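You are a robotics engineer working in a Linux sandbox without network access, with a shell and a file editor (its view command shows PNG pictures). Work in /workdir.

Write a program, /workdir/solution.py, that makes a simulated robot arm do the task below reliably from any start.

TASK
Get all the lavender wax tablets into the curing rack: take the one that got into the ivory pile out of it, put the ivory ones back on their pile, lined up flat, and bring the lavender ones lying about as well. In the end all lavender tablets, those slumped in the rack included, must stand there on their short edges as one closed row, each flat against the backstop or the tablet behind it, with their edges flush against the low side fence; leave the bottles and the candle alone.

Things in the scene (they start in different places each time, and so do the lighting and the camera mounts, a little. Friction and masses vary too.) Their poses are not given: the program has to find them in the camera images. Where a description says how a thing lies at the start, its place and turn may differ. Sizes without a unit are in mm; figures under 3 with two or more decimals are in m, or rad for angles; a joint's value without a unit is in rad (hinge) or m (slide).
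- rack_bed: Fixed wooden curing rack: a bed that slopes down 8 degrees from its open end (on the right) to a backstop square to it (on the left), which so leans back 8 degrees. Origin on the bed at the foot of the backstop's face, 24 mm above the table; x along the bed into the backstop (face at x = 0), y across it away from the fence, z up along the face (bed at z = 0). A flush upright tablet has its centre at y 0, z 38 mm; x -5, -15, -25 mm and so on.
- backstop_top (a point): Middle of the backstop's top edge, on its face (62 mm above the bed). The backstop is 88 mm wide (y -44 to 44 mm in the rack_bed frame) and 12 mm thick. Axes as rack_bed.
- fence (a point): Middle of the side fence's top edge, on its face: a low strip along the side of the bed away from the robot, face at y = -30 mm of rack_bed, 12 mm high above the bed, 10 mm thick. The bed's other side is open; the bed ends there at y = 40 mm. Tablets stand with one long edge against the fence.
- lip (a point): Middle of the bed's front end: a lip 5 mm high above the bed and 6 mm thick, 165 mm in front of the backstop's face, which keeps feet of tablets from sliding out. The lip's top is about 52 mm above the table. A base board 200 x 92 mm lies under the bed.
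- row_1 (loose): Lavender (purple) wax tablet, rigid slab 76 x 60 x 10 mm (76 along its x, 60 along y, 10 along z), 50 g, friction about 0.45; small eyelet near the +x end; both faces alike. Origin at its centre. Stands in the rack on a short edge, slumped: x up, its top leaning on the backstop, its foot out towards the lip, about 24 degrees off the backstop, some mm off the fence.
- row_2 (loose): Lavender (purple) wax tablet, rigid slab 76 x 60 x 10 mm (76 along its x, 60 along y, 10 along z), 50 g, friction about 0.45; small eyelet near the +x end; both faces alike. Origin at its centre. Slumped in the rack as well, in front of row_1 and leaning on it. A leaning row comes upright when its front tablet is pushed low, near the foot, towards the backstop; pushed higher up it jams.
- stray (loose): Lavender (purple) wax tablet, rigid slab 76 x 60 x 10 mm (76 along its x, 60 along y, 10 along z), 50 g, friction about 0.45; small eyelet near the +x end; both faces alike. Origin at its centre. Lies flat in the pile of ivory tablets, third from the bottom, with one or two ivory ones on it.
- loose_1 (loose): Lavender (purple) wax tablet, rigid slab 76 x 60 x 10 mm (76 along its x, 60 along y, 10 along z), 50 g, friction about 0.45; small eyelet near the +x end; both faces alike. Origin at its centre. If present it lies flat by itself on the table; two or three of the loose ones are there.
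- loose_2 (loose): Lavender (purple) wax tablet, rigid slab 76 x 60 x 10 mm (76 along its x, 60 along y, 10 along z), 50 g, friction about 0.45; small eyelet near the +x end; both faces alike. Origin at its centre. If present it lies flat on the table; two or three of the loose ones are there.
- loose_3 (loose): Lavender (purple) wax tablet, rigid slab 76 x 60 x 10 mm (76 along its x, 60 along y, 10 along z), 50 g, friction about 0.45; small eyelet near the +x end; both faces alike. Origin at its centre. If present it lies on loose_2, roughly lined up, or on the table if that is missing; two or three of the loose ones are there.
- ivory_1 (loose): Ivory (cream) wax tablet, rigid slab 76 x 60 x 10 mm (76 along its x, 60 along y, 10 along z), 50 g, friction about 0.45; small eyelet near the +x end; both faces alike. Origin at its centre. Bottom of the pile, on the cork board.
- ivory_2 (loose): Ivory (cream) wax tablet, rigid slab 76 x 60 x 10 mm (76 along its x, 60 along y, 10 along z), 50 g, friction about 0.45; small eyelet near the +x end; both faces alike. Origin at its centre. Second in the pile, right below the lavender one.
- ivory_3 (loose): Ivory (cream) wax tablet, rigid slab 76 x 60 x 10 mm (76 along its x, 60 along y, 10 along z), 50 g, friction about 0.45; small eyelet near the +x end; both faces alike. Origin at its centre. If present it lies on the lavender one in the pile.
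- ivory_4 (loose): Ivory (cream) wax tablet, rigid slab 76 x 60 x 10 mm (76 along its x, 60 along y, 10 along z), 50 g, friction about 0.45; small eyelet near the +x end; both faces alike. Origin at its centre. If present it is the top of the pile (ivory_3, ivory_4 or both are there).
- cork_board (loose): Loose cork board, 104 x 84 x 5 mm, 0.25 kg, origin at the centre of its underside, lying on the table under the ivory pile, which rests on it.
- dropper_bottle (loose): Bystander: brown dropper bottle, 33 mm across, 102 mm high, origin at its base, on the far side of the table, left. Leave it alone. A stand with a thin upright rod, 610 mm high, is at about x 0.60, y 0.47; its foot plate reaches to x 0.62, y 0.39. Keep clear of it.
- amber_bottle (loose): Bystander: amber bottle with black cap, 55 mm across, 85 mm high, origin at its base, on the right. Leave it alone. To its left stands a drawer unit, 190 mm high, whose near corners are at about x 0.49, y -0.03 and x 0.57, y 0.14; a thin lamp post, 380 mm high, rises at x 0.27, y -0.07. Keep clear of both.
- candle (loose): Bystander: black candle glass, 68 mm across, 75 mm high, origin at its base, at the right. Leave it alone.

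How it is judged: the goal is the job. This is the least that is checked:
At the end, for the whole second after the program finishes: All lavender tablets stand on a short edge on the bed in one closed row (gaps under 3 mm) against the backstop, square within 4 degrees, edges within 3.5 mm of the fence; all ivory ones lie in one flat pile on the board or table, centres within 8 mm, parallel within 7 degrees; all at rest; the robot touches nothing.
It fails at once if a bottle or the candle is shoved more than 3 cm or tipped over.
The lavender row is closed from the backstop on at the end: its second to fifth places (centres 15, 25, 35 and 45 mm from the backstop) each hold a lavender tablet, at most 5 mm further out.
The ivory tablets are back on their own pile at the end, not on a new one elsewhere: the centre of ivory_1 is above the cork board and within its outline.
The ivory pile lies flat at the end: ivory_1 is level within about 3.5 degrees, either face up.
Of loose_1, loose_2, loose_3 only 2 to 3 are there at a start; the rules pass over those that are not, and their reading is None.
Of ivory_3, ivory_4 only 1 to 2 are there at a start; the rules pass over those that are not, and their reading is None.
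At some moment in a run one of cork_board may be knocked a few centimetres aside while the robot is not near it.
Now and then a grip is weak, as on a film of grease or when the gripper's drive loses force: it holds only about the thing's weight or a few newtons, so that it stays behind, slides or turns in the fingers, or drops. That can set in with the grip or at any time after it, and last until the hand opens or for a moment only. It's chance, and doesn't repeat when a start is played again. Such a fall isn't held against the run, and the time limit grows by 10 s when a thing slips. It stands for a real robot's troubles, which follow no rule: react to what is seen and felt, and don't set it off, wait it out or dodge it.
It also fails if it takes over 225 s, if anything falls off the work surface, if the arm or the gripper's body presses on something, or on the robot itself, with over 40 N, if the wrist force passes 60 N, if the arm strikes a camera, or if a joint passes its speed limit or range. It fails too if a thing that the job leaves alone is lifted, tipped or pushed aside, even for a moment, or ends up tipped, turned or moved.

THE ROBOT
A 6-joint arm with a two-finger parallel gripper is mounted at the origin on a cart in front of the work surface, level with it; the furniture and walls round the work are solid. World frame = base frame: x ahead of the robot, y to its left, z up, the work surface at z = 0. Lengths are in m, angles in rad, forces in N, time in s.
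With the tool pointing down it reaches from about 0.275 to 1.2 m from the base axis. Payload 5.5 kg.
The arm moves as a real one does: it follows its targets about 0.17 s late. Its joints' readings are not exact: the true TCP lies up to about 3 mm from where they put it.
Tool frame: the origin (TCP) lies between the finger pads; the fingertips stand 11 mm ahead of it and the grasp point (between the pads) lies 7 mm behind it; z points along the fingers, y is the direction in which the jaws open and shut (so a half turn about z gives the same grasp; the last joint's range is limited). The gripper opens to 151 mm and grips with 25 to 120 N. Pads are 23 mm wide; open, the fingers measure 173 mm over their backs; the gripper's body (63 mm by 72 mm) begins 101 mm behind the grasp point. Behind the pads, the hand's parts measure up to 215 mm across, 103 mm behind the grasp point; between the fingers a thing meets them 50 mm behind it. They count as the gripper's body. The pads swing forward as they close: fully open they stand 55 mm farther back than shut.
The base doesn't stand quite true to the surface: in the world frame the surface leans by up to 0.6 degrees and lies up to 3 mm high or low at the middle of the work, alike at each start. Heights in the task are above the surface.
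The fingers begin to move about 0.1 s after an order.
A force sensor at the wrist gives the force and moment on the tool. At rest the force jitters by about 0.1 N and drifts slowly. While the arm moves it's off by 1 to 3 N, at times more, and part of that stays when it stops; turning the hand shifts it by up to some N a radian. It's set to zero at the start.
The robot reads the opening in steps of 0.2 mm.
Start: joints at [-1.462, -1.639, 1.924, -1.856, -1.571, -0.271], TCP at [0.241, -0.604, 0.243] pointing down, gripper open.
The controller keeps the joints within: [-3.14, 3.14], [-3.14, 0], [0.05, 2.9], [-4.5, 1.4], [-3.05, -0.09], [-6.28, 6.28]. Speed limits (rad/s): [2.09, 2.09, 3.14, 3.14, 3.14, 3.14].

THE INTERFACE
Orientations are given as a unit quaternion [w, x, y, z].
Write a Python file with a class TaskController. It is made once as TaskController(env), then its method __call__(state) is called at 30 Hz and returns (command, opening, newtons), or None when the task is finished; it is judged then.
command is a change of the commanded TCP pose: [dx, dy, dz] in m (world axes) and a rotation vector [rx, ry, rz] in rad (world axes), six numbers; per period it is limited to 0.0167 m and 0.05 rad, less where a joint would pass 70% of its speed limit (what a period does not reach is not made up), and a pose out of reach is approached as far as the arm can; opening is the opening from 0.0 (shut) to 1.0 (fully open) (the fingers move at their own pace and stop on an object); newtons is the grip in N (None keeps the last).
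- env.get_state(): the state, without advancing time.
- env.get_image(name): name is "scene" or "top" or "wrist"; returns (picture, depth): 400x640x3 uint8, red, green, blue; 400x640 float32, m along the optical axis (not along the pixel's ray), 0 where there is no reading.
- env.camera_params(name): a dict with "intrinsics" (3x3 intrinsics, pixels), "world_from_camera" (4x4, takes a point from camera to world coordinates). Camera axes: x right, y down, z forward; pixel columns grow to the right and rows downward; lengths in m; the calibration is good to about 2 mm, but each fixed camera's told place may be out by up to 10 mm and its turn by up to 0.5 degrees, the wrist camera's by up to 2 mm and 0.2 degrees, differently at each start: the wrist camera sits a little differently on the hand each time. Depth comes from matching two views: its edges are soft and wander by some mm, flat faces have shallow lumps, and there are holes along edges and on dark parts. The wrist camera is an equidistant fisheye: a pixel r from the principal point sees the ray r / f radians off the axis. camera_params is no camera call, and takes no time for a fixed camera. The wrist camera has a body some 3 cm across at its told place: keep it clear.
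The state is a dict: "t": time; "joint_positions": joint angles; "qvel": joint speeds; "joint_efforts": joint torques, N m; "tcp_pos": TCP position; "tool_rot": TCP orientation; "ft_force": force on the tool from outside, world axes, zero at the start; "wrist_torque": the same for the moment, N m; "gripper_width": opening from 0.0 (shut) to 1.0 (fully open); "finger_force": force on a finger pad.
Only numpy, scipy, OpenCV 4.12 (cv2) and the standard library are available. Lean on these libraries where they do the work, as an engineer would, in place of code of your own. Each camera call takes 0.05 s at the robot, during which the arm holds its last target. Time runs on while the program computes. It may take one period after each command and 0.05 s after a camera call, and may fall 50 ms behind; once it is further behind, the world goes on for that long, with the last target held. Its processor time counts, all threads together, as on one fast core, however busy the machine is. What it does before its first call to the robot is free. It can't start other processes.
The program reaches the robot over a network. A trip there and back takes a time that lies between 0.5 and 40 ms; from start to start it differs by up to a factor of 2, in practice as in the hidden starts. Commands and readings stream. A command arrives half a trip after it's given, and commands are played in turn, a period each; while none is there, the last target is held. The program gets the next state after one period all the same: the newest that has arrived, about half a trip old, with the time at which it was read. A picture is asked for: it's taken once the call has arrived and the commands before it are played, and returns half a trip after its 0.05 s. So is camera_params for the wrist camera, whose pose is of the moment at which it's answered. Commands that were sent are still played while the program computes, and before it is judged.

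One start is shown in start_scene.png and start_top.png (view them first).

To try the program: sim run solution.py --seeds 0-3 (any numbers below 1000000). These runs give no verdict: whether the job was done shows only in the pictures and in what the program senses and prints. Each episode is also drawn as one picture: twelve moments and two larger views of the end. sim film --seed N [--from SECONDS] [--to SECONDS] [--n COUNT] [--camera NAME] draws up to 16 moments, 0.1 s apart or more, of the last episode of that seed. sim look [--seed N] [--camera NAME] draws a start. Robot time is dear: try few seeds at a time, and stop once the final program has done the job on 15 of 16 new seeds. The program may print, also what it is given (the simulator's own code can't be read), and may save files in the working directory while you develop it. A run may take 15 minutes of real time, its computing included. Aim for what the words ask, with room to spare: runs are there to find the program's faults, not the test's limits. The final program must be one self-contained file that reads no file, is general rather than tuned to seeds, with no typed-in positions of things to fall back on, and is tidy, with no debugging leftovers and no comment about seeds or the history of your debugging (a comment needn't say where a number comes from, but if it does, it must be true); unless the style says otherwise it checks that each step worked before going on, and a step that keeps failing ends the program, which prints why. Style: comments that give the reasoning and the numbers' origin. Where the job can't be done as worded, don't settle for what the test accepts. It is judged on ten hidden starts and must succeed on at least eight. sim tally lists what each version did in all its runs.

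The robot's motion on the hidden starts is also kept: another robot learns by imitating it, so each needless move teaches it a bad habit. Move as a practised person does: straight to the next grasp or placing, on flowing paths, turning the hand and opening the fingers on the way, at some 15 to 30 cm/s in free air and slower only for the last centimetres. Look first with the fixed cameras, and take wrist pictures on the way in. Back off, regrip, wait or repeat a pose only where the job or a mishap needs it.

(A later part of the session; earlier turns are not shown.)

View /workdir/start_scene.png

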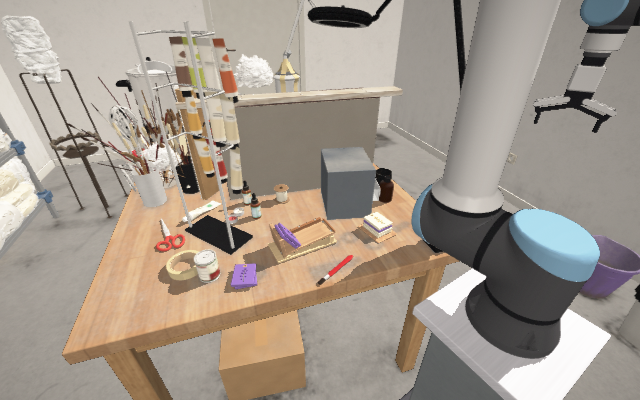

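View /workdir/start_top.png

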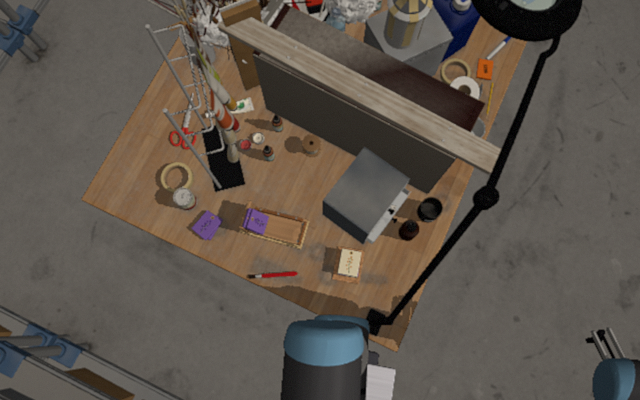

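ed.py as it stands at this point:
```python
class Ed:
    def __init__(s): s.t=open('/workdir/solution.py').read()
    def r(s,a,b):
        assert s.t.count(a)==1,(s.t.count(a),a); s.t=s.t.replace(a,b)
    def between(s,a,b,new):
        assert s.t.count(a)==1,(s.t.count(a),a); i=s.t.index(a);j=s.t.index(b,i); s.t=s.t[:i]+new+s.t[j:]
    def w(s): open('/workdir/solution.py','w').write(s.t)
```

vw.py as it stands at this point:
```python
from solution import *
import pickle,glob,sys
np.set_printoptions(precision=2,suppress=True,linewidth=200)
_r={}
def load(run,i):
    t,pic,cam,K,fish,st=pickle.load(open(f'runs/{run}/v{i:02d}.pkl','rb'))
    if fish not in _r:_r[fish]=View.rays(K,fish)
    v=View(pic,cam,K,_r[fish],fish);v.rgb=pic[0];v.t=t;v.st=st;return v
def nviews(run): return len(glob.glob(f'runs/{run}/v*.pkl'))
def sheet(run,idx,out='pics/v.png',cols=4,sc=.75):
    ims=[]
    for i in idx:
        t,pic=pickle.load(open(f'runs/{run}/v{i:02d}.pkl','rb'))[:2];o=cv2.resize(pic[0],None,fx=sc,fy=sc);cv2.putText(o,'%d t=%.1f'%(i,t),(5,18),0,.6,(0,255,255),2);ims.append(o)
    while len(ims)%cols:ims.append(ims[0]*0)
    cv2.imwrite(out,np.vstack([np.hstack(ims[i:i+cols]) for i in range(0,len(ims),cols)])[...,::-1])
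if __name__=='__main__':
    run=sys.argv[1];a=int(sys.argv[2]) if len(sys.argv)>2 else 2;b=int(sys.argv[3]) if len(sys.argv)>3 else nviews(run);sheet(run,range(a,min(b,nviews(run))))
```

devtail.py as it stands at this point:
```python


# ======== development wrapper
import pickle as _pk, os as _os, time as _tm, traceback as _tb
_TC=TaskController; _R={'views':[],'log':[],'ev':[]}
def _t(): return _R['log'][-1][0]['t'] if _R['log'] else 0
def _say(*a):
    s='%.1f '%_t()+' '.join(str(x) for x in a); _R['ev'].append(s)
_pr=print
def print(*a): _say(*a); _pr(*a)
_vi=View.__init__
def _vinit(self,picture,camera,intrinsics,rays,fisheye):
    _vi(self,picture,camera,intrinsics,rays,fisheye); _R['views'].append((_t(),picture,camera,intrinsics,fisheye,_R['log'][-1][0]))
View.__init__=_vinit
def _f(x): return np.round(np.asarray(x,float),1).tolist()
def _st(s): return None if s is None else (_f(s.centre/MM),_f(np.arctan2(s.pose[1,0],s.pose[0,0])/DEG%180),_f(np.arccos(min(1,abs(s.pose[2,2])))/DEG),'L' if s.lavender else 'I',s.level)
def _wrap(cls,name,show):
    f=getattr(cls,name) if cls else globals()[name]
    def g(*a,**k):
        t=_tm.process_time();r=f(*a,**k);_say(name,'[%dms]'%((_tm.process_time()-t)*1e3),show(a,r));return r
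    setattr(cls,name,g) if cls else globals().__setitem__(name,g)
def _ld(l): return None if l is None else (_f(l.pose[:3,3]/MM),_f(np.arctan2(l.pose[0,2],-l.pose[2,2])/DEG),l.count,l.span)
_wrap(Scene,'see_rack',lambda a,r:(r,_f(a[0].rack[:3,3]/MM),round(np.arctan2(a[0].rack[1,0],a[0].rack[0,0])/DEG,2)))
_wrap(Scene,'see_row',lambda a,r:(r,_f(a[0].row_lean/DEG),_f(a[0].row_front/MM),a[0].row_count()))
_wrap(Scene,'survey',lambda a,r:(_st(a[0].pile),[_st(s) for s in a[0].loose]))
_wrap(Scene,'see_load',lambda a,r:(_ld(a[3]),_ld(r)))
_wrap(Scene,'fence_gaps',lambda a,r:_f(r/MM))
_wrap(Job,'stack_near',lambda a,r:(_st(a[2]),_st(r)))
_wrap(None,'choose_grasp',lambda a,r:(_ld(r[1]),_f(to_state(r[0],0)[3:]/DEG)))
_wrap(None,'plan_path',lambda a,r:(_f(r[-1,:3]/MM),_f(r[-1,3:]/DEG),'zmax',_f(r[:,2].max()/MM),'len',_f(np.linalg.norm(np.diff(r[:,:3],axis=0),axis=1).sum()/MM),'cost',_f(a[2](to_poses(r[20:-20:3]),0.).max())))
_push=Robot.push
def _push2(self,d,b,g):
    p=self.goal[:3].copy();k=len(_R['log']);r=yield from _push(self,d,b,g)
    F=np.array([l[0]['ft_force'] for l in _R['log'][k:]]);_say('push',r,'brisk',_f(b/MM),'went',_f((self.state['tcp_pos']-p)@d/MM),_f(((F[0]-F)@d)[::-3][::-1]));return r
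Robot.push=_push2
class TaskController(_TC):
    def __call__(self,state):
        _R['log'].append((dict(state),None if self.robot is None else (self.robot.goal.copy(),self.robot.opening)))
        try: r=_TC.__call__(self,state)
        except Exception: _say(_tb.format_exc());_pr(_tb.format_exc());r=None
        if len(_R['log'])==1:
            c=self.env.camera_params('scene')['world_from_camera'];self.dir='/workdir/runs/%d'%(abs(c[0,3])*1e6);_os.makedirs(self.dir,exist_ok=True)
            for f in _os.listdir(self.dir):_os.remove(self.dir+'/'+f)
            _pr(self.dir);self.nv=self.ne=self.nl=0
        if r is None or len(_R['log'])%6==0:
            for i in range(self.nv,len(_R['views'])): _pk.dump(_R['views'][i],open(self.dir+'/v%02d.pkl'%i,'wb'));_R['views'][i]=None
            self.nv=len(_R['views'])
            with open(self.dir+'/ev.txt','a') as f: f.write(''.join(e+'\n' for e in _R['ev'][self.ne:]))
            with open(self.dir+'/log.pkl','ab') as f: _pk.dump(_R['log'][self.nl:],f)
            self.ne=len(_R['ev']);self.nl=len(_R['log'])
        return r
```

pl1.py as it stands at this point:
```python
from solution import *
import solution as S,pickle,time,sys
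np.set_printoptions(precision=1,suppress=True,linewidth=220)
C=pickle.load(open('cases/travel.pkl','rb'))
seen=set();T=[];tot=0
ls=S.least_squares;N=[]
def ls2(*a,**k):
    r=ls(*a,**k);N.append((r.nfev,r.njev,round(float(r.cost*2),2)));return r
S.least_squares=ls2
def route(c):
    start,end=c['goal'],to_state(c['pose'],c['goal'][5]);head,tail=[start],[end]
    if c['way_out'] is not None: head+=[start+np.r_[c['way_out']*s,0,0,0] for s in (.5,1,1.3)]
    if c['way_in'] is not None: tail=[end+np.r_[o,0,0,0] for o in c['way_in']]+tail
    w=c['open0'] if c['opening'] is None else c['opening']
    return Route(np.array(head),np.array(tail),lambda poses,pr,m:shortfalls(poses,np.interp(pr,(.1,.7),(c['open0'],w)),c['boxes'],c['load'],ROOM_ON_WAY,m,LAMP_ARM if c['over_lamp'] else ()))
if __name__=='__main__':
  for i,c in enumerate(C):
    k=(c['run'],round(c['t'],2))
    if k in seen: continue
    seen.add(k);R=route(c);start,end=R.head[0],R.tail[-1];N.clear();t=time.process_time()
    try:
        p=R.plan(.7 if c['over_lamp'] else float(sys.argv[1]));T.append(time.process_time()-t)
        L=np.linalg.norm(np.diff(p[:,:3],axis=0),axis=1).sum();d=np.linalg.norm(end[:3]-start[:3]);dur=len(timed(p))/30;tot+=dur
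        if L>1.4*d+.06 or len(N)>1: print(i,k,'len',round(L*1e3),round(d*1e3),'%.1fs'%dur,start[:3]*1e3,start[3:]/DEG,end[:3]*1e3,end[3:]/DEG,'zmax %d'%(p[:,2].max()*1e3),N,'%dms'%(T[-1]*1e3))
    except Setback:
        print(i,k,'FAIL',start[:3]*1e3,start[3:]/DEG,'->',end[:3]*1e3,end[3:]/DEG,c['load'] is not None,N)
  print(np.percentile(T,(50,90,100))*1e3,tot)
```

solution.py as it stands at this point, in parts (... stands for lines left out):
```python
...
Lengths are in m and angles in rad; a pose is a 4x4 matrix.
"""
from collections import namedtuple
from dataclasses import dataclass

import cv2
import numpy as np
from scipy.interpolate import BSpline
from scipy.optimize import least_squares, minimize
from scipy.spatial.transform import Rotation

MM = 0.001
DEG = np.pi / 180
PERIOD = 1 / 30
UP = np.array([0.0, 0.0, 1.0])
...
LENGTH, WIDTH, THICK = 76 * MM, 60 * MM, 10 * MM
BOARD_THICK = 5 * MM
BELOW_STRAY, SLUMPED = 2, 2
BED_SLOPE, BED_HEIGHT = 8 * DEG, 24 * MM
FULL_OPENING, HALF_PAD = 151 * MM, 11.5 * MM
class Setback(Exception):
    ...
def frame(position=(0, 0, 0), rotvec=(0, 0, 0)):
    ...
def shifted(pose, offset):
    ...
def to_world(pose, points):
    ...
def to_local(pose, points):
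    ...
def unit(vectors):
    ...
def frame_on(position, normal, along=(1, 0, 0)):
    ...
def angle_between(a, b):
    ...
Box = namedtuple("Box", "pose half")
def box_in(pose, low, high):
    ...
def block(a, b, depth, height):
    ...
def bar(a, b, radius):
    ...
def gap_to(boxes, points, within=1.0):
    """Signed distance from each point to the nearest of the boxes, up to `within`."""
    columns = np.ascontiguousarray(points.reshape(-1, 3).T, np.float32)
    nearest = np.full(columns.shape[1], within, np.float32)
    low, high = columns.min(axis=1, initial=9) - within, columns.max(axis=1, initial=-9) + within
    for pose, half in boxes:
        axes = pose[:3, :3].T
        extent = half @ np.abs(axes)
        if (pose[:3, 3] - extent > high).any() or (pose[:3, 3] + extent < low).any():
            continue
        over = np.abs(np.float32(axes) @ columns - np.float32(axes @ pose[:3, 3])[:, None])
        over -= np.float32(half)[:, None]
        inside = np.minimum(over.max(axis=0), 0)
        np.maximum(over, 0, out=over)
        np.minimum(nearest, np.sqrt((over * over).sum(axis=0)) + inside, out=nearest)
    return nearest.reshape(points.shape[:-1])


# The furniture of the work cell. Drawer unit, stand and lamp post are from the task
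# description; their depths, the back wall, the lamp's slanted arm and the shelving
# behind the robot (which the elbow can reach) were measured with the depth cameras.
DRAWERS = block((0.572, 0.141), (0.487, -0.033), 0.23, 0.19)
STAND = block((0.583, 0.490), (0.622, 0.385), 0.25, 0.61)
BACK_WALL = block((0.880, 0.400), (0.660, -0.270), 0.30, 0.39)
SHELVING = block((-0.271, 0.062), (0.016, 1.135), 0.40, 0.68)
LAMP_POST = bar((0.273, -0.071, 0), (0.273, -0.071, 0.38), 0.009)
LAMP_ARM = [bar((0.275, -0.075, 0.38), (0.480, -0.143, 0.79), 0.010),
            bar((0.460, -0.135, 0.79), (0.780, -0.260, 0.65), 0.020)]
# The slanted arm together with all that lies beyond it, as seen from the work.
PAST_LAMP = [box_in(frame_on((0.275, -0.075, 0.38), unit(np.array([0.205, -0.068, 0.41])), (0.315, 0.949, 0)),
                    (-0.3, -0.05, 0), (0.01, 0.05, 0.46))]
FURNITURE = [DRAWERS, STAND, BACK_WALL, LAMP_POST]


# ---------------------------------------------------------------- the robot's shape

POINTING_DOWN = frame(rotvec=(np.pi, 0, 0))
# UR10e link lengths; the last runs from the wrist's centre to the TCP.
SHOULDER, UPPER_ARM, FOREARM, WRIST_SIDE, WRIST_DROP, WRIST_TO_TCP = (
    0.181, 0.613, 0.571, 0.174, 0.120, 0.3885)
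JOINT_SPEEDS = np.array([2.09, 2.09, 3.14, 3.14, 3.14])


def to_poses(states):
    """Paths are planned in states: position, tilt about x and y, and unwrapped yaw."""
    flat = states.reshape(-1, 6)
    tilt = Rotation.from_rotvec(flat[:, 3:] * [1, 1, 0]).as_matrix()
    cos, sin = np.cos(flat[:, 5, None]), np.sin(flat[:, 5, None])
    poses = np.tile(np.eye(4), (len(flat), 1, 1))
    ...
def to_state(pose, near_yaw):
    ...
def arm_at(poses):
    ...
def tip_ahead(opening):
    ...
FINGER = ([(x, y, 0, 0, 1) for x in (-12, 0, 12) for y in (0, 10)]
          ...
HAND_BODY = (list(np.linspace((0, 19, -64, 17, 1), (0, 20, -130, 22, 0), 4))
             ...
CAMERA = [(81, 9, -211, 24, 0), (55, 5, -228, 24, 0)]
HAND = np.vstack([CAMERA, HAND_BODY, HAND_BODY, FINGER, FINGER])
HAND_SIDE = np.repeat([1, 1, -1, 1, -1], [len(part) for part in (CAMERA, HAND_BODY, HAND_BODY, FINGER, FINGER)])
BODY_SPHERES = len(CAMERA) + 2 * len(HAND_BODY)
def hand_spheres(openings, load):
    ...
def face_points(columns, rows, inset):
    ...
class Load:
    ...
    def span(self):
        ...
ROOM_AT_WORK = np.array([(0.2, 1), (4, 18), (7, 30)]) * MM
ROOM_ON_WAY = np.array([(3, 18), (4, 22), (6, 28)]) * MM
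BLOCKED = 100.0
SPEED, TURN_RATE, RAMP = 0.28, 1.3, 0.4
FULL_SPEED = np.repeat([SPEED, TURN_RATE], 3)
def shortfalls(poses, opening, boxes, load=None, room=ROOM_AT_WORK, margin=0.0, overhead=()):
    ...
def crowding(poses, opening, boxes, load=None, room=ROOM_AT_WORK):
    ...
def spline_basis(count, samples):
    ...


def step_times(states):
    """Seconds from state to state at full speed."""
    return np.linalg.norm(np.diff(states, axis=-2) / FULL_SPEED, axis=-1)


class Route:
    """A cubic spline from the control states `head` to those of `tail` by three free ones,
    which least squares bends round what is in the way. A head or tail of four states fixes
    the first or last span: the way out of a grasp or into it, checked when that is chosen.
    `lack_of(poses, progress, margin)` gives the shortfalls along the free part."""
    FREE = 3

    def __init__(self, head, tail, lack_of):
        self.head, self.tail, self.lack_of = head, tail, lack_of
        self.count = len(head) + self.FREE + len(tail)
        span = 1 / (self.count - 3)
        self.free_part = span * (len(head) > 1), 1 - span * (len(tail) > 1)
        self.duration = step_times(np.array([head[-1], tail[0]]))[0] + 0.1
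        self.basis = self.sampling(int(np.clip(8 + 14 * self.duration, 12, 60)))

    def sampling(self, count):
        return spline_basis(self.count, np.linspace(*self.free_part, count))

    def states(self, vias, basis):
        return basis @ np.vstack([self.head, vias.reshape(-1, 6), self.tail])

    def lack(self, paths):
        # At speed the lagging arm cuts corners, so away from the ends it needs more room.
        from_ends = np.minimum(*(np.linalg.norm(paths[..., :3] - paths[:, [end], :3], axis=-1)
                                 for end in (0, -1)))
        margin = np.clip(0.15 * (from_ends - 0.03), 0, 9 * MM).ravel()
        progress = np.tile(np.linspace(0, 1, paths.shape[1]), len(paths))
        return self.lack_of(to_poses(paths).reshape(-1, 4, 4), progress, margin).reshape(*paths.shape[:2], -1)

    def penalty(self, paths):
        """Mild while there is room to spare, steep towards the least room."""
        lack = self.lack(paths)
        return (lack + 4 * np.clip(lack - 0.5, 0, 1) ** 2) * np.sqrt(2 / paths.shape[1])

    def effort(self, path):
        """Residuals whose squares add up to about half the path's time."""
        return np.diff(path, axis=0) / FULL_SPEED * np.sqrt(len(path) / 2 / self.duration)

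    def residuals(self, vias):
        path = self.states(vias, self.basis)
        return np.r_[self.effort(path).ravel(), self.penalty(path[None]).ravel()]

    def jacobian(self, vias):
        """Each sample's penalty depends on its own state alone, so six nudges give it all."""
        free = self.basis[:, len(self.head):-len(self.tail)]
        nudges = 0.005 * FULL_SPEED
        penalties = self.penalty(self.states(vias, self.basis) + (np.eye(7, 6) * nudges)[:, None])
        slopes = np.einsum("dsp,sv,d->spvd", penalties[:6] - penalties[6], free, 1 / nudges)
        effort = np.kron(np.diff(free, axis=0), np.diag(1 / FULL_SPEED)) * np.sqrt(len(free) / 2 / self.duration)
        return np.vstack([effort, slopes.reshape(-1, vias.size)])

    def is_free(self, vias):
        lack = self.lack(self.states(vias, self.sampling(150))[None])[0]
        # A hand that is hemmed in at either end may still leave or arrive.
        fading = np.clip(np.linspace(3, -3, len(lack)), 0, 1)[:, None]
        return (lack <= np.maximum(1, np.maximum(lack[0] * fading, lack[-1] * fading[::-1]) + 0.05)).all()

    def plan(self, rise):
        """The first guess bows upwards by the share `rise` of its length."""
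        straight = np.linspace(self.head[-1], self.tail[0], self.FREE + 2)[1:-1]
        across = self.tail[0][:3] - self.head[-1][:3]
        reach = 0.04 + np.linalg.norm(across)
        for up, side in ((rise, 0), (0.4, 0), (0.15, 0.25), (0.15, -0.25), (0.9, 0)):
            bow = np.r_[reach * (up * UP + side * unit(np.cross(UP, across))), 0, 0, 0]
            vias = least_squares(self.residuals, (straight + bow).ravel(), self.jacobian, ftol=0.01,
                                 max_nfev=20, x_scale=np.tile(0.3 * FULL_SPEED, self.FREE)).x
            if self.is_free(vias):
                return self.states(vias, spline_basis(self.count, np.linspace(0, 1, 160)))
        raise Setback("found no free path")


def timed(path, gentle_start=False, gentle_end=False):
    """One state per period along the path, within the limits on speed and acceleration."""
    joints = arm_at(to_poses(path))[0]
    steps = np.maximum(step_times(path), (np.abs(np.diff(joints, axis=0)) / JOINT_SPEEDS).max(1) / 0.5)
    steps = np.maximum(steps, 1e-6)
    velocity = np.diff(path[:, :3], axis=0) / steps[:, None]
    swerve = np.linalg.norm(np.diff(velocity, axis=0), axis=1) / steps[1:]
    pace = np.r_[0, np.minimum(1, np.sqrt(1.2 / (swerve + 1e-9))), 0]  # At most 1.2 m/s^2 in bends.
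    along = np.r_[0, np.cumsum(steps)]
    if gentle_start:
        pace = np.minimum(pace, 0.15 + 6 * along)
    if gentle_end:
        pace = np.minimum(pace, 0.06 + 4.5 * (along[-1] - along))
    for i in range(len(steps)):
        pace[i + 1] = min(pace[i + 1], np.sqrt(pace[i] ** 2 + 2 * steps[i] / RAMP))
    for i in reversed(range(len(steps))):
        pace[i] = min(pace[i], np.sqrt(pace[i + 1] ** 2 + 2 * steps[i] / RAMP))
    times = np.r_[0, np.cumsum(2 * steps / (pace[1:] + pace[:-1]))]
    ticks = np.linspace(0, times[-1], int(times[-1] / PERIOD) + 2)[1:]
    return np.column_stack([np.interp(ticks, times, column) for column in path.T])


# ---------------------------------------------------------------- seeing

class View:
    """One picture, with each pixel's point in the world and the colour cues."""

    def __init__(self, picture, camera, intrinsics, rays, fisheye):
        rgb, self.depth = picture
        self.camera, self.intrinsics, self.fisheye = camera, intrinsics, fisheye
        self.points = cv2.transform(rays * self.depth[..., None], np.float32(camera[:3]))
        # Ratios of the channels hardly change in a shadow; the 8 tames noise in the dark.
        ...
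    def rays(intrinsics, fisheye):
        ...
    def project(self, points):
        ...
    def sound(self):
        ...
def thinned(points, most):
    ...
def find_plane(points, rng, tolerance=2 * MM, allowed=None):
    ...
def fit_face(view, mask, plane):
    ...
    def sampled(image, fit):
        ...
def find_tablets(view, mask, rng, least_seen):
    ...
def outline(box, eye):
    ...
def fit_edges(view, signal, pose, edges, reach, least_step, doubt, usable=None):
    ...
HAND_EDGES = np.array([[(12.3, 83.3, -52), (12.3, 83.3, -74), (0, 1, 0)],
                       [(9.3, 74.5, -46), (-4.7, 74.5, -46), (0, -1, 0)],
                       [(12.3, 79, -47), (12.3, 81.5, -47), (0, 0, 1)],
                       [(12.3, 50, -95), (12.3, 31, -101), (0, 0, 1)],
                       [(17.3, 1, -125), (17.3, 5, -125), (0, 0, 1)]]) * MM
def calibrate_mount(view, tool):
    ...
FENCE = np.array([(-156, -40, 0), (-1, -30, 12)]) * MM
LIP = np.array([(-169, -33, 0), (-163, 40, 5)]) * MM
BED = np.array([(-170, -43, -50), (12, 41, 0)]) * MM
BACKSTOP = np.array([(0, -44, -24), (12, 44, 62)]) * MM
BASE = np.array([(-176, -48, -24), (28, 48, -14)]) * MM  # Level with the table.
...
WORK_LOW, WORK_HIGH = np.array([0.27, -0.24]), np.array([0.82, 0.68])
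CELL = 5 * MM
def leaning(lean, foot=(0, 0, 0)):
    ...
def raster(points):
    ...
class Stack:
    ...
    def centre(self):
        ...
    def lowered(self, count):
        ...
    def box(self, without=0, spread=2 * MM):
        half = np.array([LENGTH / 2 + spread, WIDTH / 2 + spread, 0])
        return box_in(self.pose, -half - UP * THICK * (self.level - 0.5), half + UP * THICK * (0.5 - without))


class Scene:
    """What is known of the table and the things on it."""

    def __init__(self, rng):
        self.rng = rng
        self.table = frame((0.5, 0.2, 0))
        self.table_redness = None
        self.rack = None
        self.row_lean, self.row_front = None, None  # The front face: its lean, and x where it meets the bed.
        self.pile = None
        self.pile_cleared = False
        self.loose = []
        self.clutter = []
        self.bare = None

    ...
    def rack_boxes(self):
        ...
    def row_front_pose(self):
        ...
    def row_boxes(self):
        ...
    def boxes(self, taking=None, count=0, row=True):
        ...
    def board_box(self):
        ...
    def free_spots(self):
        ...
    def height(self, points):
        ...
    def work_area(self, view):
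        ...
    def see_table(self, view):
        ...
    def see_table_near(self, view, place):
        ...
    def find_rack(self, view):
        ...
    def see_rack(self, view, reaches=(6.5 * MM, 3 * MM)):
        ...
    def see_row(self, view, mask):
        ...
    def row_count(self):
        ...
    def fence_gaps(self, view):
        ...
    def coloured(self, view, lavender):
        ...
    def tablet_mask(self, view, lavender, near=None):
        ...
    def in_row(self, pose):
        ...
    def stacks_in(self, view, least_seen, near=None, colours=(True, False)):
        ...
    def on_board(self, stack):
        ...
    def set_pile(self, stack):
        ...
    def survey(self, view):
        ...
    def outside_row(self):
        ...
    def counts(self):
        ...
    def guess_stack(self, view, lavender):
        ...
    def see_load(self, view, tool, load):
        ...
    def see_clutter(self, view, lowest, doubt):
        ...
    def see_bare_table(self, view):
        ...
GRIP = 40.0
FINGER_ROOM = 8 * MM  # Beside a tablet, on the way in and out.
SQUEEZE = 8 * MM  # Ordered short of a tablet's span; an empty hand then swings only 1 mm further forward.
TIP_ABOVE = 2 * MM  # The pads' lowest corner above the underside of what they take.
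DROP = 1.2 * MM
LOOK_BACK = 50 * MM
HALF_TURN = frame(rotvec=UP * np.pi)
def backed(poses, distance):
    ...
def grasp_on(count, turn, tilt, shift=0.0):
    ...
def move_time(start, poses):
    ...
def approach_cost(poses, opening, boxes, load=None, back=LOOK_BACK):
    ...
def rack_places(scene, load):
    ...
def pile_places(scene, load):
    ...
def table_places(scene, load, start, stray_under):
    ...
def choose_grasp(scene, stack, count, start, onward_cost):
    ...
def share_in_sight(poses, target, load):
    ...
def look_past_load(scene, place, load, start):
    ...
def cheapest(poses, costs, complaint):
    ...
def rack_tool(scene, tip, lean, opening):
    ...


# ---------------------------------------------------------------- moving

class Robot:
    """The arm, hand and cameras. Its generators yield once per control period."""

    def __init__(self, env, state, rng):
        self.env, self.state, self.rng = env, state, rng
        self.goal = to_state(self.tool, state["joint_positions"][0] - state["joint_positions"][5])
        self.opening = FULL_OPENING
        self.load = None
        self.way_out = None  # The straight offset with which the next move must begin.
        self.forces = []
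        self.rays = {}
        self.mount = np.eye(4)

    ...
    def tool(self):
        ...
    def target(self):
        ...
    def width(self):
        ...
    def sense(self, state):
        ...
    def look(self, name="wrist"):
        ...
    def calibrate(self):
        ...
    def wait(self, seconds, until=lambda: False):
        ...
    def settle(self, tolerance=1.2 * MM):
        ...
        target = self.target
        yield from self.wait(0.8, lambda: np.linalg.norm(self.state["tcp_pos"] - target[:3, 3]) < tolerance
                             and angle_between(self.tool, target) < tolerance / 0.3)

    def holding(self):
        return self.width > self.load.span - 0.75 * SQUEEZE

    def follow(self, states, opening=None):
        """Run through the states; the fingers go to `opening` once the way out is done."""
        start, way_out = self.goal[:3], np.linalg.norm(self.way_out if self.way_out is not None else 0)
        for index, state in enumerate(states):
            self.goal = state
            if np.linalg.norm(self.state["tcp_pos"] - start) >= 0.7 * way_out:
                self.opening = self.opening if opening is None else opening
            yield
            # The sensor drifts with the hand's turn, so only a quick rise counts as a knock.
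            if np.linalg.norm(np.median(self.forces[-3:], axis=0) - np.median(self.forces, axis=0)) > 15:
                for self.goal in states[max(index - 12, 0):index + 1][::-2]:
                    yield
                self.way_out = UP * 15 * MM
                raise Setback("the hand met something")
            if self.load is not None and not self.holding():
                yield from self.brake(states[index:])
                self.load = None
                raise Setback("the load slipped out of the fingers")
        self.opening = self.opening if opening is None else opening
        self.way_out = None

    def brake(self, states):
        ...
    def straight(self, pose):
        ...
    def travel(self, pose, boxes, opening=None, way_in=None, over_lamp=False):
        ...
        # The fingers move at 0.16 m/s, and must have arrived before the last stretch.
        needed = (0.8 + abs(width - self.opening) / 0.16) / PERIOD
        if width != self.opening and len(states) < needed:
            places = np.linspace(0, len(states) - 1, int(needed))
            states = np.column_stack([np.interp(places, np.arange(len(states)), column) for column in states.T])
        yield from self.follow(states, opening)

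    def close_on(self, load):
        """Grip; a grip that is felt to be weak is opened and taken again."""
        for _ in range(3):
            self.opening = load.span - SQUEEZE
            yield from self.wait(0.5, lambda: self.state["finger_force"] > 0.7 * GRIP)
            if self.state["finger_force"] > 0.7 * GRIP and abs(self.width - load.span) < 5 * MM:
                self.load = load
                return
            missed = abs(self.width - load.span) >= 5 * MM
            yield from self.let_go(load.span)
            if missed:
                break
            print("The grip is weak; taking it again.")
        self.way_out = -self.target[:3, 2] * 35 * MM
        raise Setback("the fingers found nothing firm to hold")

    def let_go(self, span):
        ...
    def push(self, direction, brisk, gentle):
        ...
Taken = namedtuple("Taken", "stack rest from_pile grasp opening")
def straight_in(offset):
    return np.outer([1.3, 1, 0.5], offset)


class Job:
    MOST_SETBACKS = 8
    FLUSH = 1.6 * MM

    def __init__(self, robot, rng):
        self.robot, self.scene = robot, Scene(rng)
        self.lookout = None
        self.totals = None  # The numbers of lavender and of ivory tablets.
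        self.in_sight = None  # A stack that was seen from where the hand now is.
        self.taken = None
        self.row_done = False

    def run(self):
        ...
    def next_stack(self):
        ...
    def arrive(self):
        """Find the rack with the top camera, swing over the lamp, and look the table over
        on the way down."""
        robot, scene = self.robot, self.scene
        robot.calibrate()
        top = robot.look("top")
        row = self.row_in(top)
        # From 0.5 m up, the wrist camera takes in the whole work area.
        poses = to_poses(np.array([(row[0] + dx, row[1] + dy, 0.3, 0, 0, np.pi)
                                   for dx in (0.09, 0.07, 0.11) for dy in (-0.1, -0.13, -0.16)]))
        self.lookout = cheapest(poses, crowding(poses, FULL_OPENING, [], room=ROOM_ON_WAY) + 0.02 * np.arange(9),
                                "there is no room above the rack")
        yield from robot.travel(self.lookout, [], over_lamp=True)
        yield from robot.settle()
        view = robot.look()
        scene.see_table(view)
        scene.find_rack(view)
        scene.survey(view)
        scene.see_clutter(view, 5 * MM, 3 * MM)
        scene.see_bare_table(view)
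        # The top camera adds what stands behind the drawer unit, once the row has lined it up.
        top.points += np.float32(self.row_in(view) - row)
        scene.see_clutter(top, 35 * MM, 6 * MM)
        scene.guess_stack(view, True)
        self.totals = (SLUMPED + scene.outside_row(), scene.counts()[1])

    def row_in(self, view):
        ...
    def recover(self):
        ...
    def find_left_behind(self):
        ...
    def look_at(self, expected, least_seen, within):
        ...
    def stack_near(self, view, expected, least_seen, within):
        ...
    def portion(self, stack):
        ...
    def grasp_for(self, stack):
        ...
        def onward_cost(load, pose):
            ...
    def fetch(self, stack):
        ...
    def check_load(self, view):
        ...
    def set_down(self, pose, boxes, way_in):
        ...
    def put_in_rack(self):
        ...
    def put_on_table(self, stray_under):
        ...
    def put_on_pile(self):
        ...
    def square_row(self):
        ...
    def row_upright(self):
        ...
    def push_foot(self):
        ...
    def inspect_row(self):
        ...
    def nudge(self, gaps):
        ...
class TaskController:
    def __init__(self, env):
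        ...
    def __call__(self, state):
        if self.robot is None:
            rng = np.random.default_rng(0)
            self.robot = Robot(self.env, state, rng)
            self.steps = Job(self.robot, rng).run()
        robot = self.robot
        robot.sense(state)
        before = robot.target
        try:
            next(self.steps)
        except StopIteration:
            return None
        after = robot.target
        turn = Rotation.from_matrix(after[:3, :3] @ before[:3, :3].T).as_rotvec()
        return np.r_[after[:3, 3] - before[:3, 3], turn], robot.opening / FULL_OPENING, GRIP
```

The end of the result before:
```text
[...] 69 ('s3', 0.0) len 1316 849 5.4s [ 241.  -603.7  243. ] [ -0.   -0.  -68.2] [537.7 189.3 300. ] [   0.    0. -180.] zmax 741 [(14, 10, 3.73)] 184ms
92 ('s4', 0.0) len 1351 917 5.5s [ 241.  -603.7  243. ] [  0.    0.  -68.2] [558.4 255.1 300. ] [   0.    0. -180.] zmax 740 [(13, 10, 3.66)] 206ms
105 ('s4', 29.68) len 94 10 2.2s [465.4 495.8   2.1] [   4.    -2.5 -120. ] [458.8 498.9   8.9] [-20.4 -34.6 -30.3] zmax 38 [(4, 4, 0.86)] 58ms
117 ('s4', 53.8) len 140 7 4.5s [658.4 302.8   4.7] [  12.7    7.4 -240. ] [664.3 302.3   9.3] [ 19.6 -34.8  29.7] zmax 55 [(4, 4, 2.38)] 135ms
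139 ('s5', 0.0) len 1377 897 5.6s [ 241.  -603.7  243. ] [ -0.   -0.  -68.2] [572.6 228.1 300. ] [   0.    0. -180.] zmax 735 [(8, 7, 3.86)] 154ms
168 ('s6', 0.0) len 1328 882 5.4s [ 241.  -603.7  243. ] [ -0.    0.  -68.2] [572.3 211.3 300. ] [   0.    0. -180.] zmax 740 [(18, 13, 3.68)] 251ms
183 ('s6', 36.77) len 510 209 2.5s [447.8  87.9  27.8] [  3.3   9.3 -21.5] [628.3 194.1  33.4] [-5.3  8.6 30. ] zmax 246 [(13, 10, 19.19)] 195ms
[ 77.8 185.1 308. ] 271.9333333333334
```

```bash
cd /workdir && cat > x3.py <<'E'
from ed import Ed
e=Ed()
e.between("class Route:","# ---------------------------------------------------------------- seeing",'''class Route:
    """A cubic spline from the control states `head` to those of `tail` by three free ones,
    which least squares bends round what is in the way. A head or tail of four states fixes
    the first or last span: the way out of a grasp or into it, checked when that is chosen.
    The fingers go from the first of `openings` to the second early in the free part."""
    FREE = 3

    def __init__(self, head, tail, openings, boxes, load, overhead):
        self.head, self.tail, self.openings = head, tail, openings
        self.boxes, self.load, self.overhead = boxes, load, overhead
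        self.count = len(head) + self.FREE + len(tail)
        span = 1 / (self.count - 3)
        self.free_part = span * (len(head) > 1), 1 - span * (len(tail) > 1)
        self.duration = step_times(np.array([head[-1], tail[0]]))[0] + 0.1
        self.basis = self.sampling(int(np.clip(8 + 14 * self.duration, 12, 60)))

    def sampling(self, count):
        return spline_basis(self.count, np.linspace(*self.free_part, count))

    def states(self, vias, basis):
        return basis @ np.vstack([self.head, vias.reshape(-1, 6), self.tail])

    def opening_at(self, progress):
        return np.interp(progress, (0.1, 0.7), self.openings)

    def lack(self, paths):
        """The shortfalls along each of the paths."""
        from_ends = [np.linalg.norm((paths - paths[:, [end]]) / FULL_SPEED, axis=-1) for end in (0, -1)]
        # At speed the lagging arm cuts corners, so away from the ends it needs more room.
        margin = np.clip(0.04 * (np.minimum(*from_ends) - 0.1), 0, 9 * MM)
        openings = np.tile(self.opening_at(np.linspace(0, 1, paths.shape[1])), len(paths))
        lack = shortfalls(to_poses(paths).reshape(-1, 4, 4), openings, self.boxes, self.load,
                          ROOM_ON_WAY, margin.ravel(), self.overhead).reshape(*paths.shape[:2], -1)
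        # A hand that is hemmed in at either end may still leave or arrive.
        excuses = [np.maximum(lack[-1, end] - 0.6, 0) * np.clip(1.5 - seconds / 0.15, 0, 1)[..., None]
                   for end, seconds in zip((0, -1), from_ends)]
        return np.maximum(lack - np.maximum(*excuses), 0)

    def penalty(self, paths):
        """Mild while there is room to spare, steep towards the least room."""
        lack = self.lack(paths)
        return (lack + 4 * np.clip(lack - 0.5, 0, 1) ** 2) * np.sqrt(2 / paths.shape[1])

    def residuals(self, vias):
        """The squares add up to about half the path's time, plus the penalties."""
        path = self.states(vias, self.basis)
        effort = np.diff(path, axis=0) / FULL_SPEED * np.sqrt(len(path) / 2 / self.duration)
        return np.r_[effort.ravel(), self.penalty(path[None]).ravel()]

    def jacobian(self, vias):
        """Each sample's penalty depends on its own state alone, so six nudges give it all."""
        free = self.basis[:, len(self.head):-len(self.tail)]
        nudges = 0.005 * FULL_SPEED
        penalties = self.penalty(self.states(vias, self.basis) + (np.eye(7, 6) * nudges)[:, None])
        slopes = np.einsum("dsp,sv,d->spvd", penalties[:6] - penalties[6], free, 1 / nudges)
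        effort = np.kron(np.diff(free, axis=0), np.diag(1 / FULL_SPEED))
        return np.vstack([effort * np.sqrt(len(free) / 2 / self.duration), slopes.reshape(-1, vias.size)])

    def plan(self):
        """The path as rows of a state and an opening."""
        straight = np.linspace(self.head[-1], self.tail[0], self.FREE + 2)[1:-1]
        across = self.tail[0][:3] - self.head[-1][:3]
        reach = 0.04 + np.linalg.norm(across)
        for up, side in ((0.7 if self.overhead else 0.15, 0), (0.4, 0), (0.15, 0.25), (0.15, -0.25), (0.9, 0)):
            bow = np.r_[reach * (up * UP + side * unit(np.cross(UP, across))), 0, 0, 0]
            vias = least_squares(self.residuals, (straight + bow).ravel(), self.jacobian, ftol=0.01,
                                 max_nfev=20, x_scale=np.tile(0.3 * FULL_SPEED, self.FREE)).x
            if self.lack(self.states(vias, self.sampling(150))[None]).max() <= 1:
                samples = np.linspace(0, 1, 160)
                return np.column_stack([self.states(vias, spline_basis(self.count, samples)),
                                        self.opening_at(np.interp(samples, self.free_part, (0, 1)))])
        raise Setback("found no free path")


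def timed(path, gentle_start=False, gentle_end=False):
    """One row per period along the path, within the limits on speed and acceleration."""
    moves = np.diff(np.column_stack([arm_at(to_poses(path[:, :6]))[0], path[:, 6]]), axis=0)
    steps = np.maximum(step_times(path[:, :6]), np.abs(moves / [*JOINT_SPEEDS / 2, FINGER_SPEED]).max(1))
    steps = np.maximum(steps, 1e-6)
    velocity = np.diff(path[:, :3], axis=0) / steps[:, None]
    swerve = np.linalg.norm(np.diff(velocity, axis=0), axis=1) / steps[1:]
    pace = np.r_[0, np.minimum(1, np.sqrt(1.2 / (swerve + 1e-9))), 0]  # At most 1.2 m/s^2 in bends.
    along = np.r_[0, np.cumsum(steps)]
    if gentle_start:
        pace = np.minimum(pace, 0.15 + 6 * along)
    if gentle_end:
        pace = np.minimum(pace, 0.06 + 4.5 * (along[-1] - along))
    for i in range(len(steps)):
        pace[i + 1] = min(pace[i + 1], np.sqrt(pace[i] ** 2 + 2 * steps[i] / RAMP))
    for i in reversed(range(len(steps))):
        pace[i] = min(pace[i], np.sqrt(pace[i + 1] ** 2 + 2 * steps[i] / RAMP))
    times = np.r_[0, np.cumsum(2 * steps / (pace[1:] + pace[:-1]))]
    ticks = np.linspace(0, times[-1], int(times[-1] / PERIOD) + 2)[1:]
    return make_interp_spline(times, path, k=1)(ticks)


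''')
e.r("from scipy.interpolate import BSpline","from scipy.interpolate import BSpline, make_interp_spline")
e.r("JOINT_SPEEDS = np.array([2.09, 2.09, 3.14, 3.14, 3.14])\n","JOINT_SPEEDS = np.array([2.09, 2.09, 3.14, 3.14, 3.14])\nFINGER_SPEED = 0.16  # Of the opening, measured.\n")
e.between("    def follow(self, states","    def close_on(",'''    def follow(self, rows):
        for index, row in enumerate(rows):
            self.goal, self.opening = row[:6], row[6]
            yield
            # The sensor drifts with the hand's turn, so only a quick rise counts as a knock.
            if np.linalg.norm(np.median(self.forces[-3:], axis=0) - np.median(self.forces, axis=0)) > 15:
                for self.goal in rows[max(index - 12, 0):index + 1, :6][::-2]:
                    yield
                self.way_out = UP * 15 * MM
                raise Setback("the hand met something")
            if self.load is not None and not self.holding():
                yield from self.brake(rows[index:, :6])
                self.load = None
                raise Setback("the load slipped out of the fingers")
        self.way_out = None

    def brake(self, states):
        """Come to rest on the path."""
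        for place in np.cumsum(np.linspace(1, 0, 8)):
            self.goal = np.array([np.interp(place, np.arange(len(states)), column) for column in states.T])
            yield
        self.way_out = UP * 15 * MM

    def straight(self, pose):
        ends = np.column_stack([[self.goal, to_state(pose, self.goal[5])], [self.opening] * 2])
        yield from self.follow(timed(np.linspace(*ends, 30), gentle_end=True))

    def travel(self, pose, boxes, opening=None, way_in=None, overhead=()):
        """One flowing move to `pose`: out of where the hand is, round the boxes, and in by
        the three offsets `way_in`, if given."""
        start, end = self.goal, to_state(pose, self.goal[5])
        head, tail = [start], [end]
        if self.way_out is not None:
            head += [start + np.r_[self.way_out * share, 0, 0, 0] for share in (0.5, 1, 1.3)]
        if way_in is not None:
            tail = [end + np.r_[offset, 0, 0, 0] for offset in way_in] + tail
        openings = self.opening, self.opening if opening is None else opening
        path = Route(np.array(head), np.array(tail), openings, boxes, self.load, overhead).plan()
        yield from self.follow(timed(path, self.way_out is not None, way_in is not None))

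''')
e.r("[], over_lamp=True)","[], overhead=LAMP_ARM)")
e.r("def __init__(self, env, state, rng):\n        self.env, self.state, self.rng = env, state, rng","def __init__(self, env, state):\n        self.env, self.state = env, state")
e.r("""            rng = np.random.default_rng(0)
            self.robot = Robot(self.env, state, rng)
            self.steps = Job(self.robot, rng).run()""","""            self.robot = Robot(self.env, state)
            self.steps = Job(self.robot).run()""")
e.r("""    def __init__(self, robot, rng):
        self.robot, self.scene = robot, Scene(rng)""","""    def __init__(self, robot):
        self.robot, self.scene = robot, Scene()""")
e.r("""    def __init__(self, rng):
        self.rng = rng
""","""    def __init__(self):
        self.rng = np.random.default_rng(0)
""")
e.w()
t=open('devtail.py').read()
i=t.index("_wrap(None,'plan_path'");j=t.index('\n',i)
t=t[:i]+"_wrap(Route,'plan',lambda a,r:(_f(r[-1,:3]/MM),_f(r[-1,3:6]/DEG),'zmax',_f(r[:,2].max()/MM),'len',_f(np.linalg.norm(np.diff(r[:,:3],axis=0),axis=1).sum()/MM),'lack',_f(a[0].lack(r[None,25:-25:3,:6])[0].max(0))))"+t[j:]
open('devtail.py','w').write(t)
t=open('pl1.py').read()
i=t.index("    return Route(");j=t.index('\n',i)
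t=t[:i]+"    return Route(np.array(head),np.array(tail),(c['open0'],w),c['boxes'],c['load'],LAMP_ARM if c['over_lamp'] else ())"+t[j:]
t=t.replace("R.plan(.7 if c['over_lamp'] else float(sys.argv[1]))","R.plan()")
open('pl1.py','w').write(t)
E
python3 x3.py; OMP_NUM_THREADS=1 timeout 900 python3 pl1.py; python3 vw.py s5 2 22
```

View /workdir/pics/v.png

```text
0 ('s0', 0.0) len 1388 933 5.6s [ 241.  -603.7  243. ] [  0.    0.  -68.2] [613.3 250.2 300. ] [   0.    0. -180.] zmax 731 [(11, 8, 3.8)] 178ms
34 ('s2', 0.0) len 1309 853 5.4s [ 241.  -603.7  243. ] [  0.    0.  -68.2] [570.7 181.3 300. ] [   0.    0. -180.] zmax 740 [(16, 12, 3.68)] 239ms
69 ('s3', 0.0) len 1316 849 5.4s [ 241.  -603.7  243. ] [ -0.   -0.  -68.2] [537.7 189.3 300. ] [   0.    0. -180.] zmax 741 [(14, 10, 3.73)] 205ms
92 ('s4', 0.0) len 1351 917 5.5s [ 241.  -603.7  243. ] [  0.    0.  -68.2] [558.4 255.1 300. ] [   0.    0. -180.] zmax 740 [(13, 10, 3.66)] 194ms
105 ('s4', 29.68) len 113 10 2.2s [465.4 495.8   2.1] [   4.    -2.5 -120. ] [458.8 498.9   8.9] [-20.4 -34.6 -30.3] zmax 38 [(7, 5, 0.87)] 90ms
117 ('s4', 53.8) len 184 7 4.5s [658.4 302.8   4.7] [  12.7    7.4 -240. ] [664.3 302.3   9.3] [ 19.6 -34.8  29.7] zmax 63 [(7, 6, 2.41)] 176ms
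139 ('s5', 0.0) len 1377 897 5.6s [ 241.  -603.7  243. ] [ -0.   -0.  -68.2] [572.6 228.1 300. ] [   0.    0. -180.] zmax 735 [(8, 7, 3.86)] 141ms
168 ('s6', 0.0) len 1328 882 5.4s [ 241.  -603.7  243. ] [ -0.    0.  -68.2] [572.3 211.3 300. ] [   0.    0. -180.] zmax 740 [(18, 13, 3.68)] 263ms
183 ('s6', 36.77) len 375 209 2.0s [447.8  87.9  27.8] [  3.3   9.3 -21.5] [628.3 194.1  33.4] [-5.3  8.6 30. ] zmax 156 [(10, 9, 1.4)] 169ms
[ 75.7 195.4 329.3] 273.6000000000002
```

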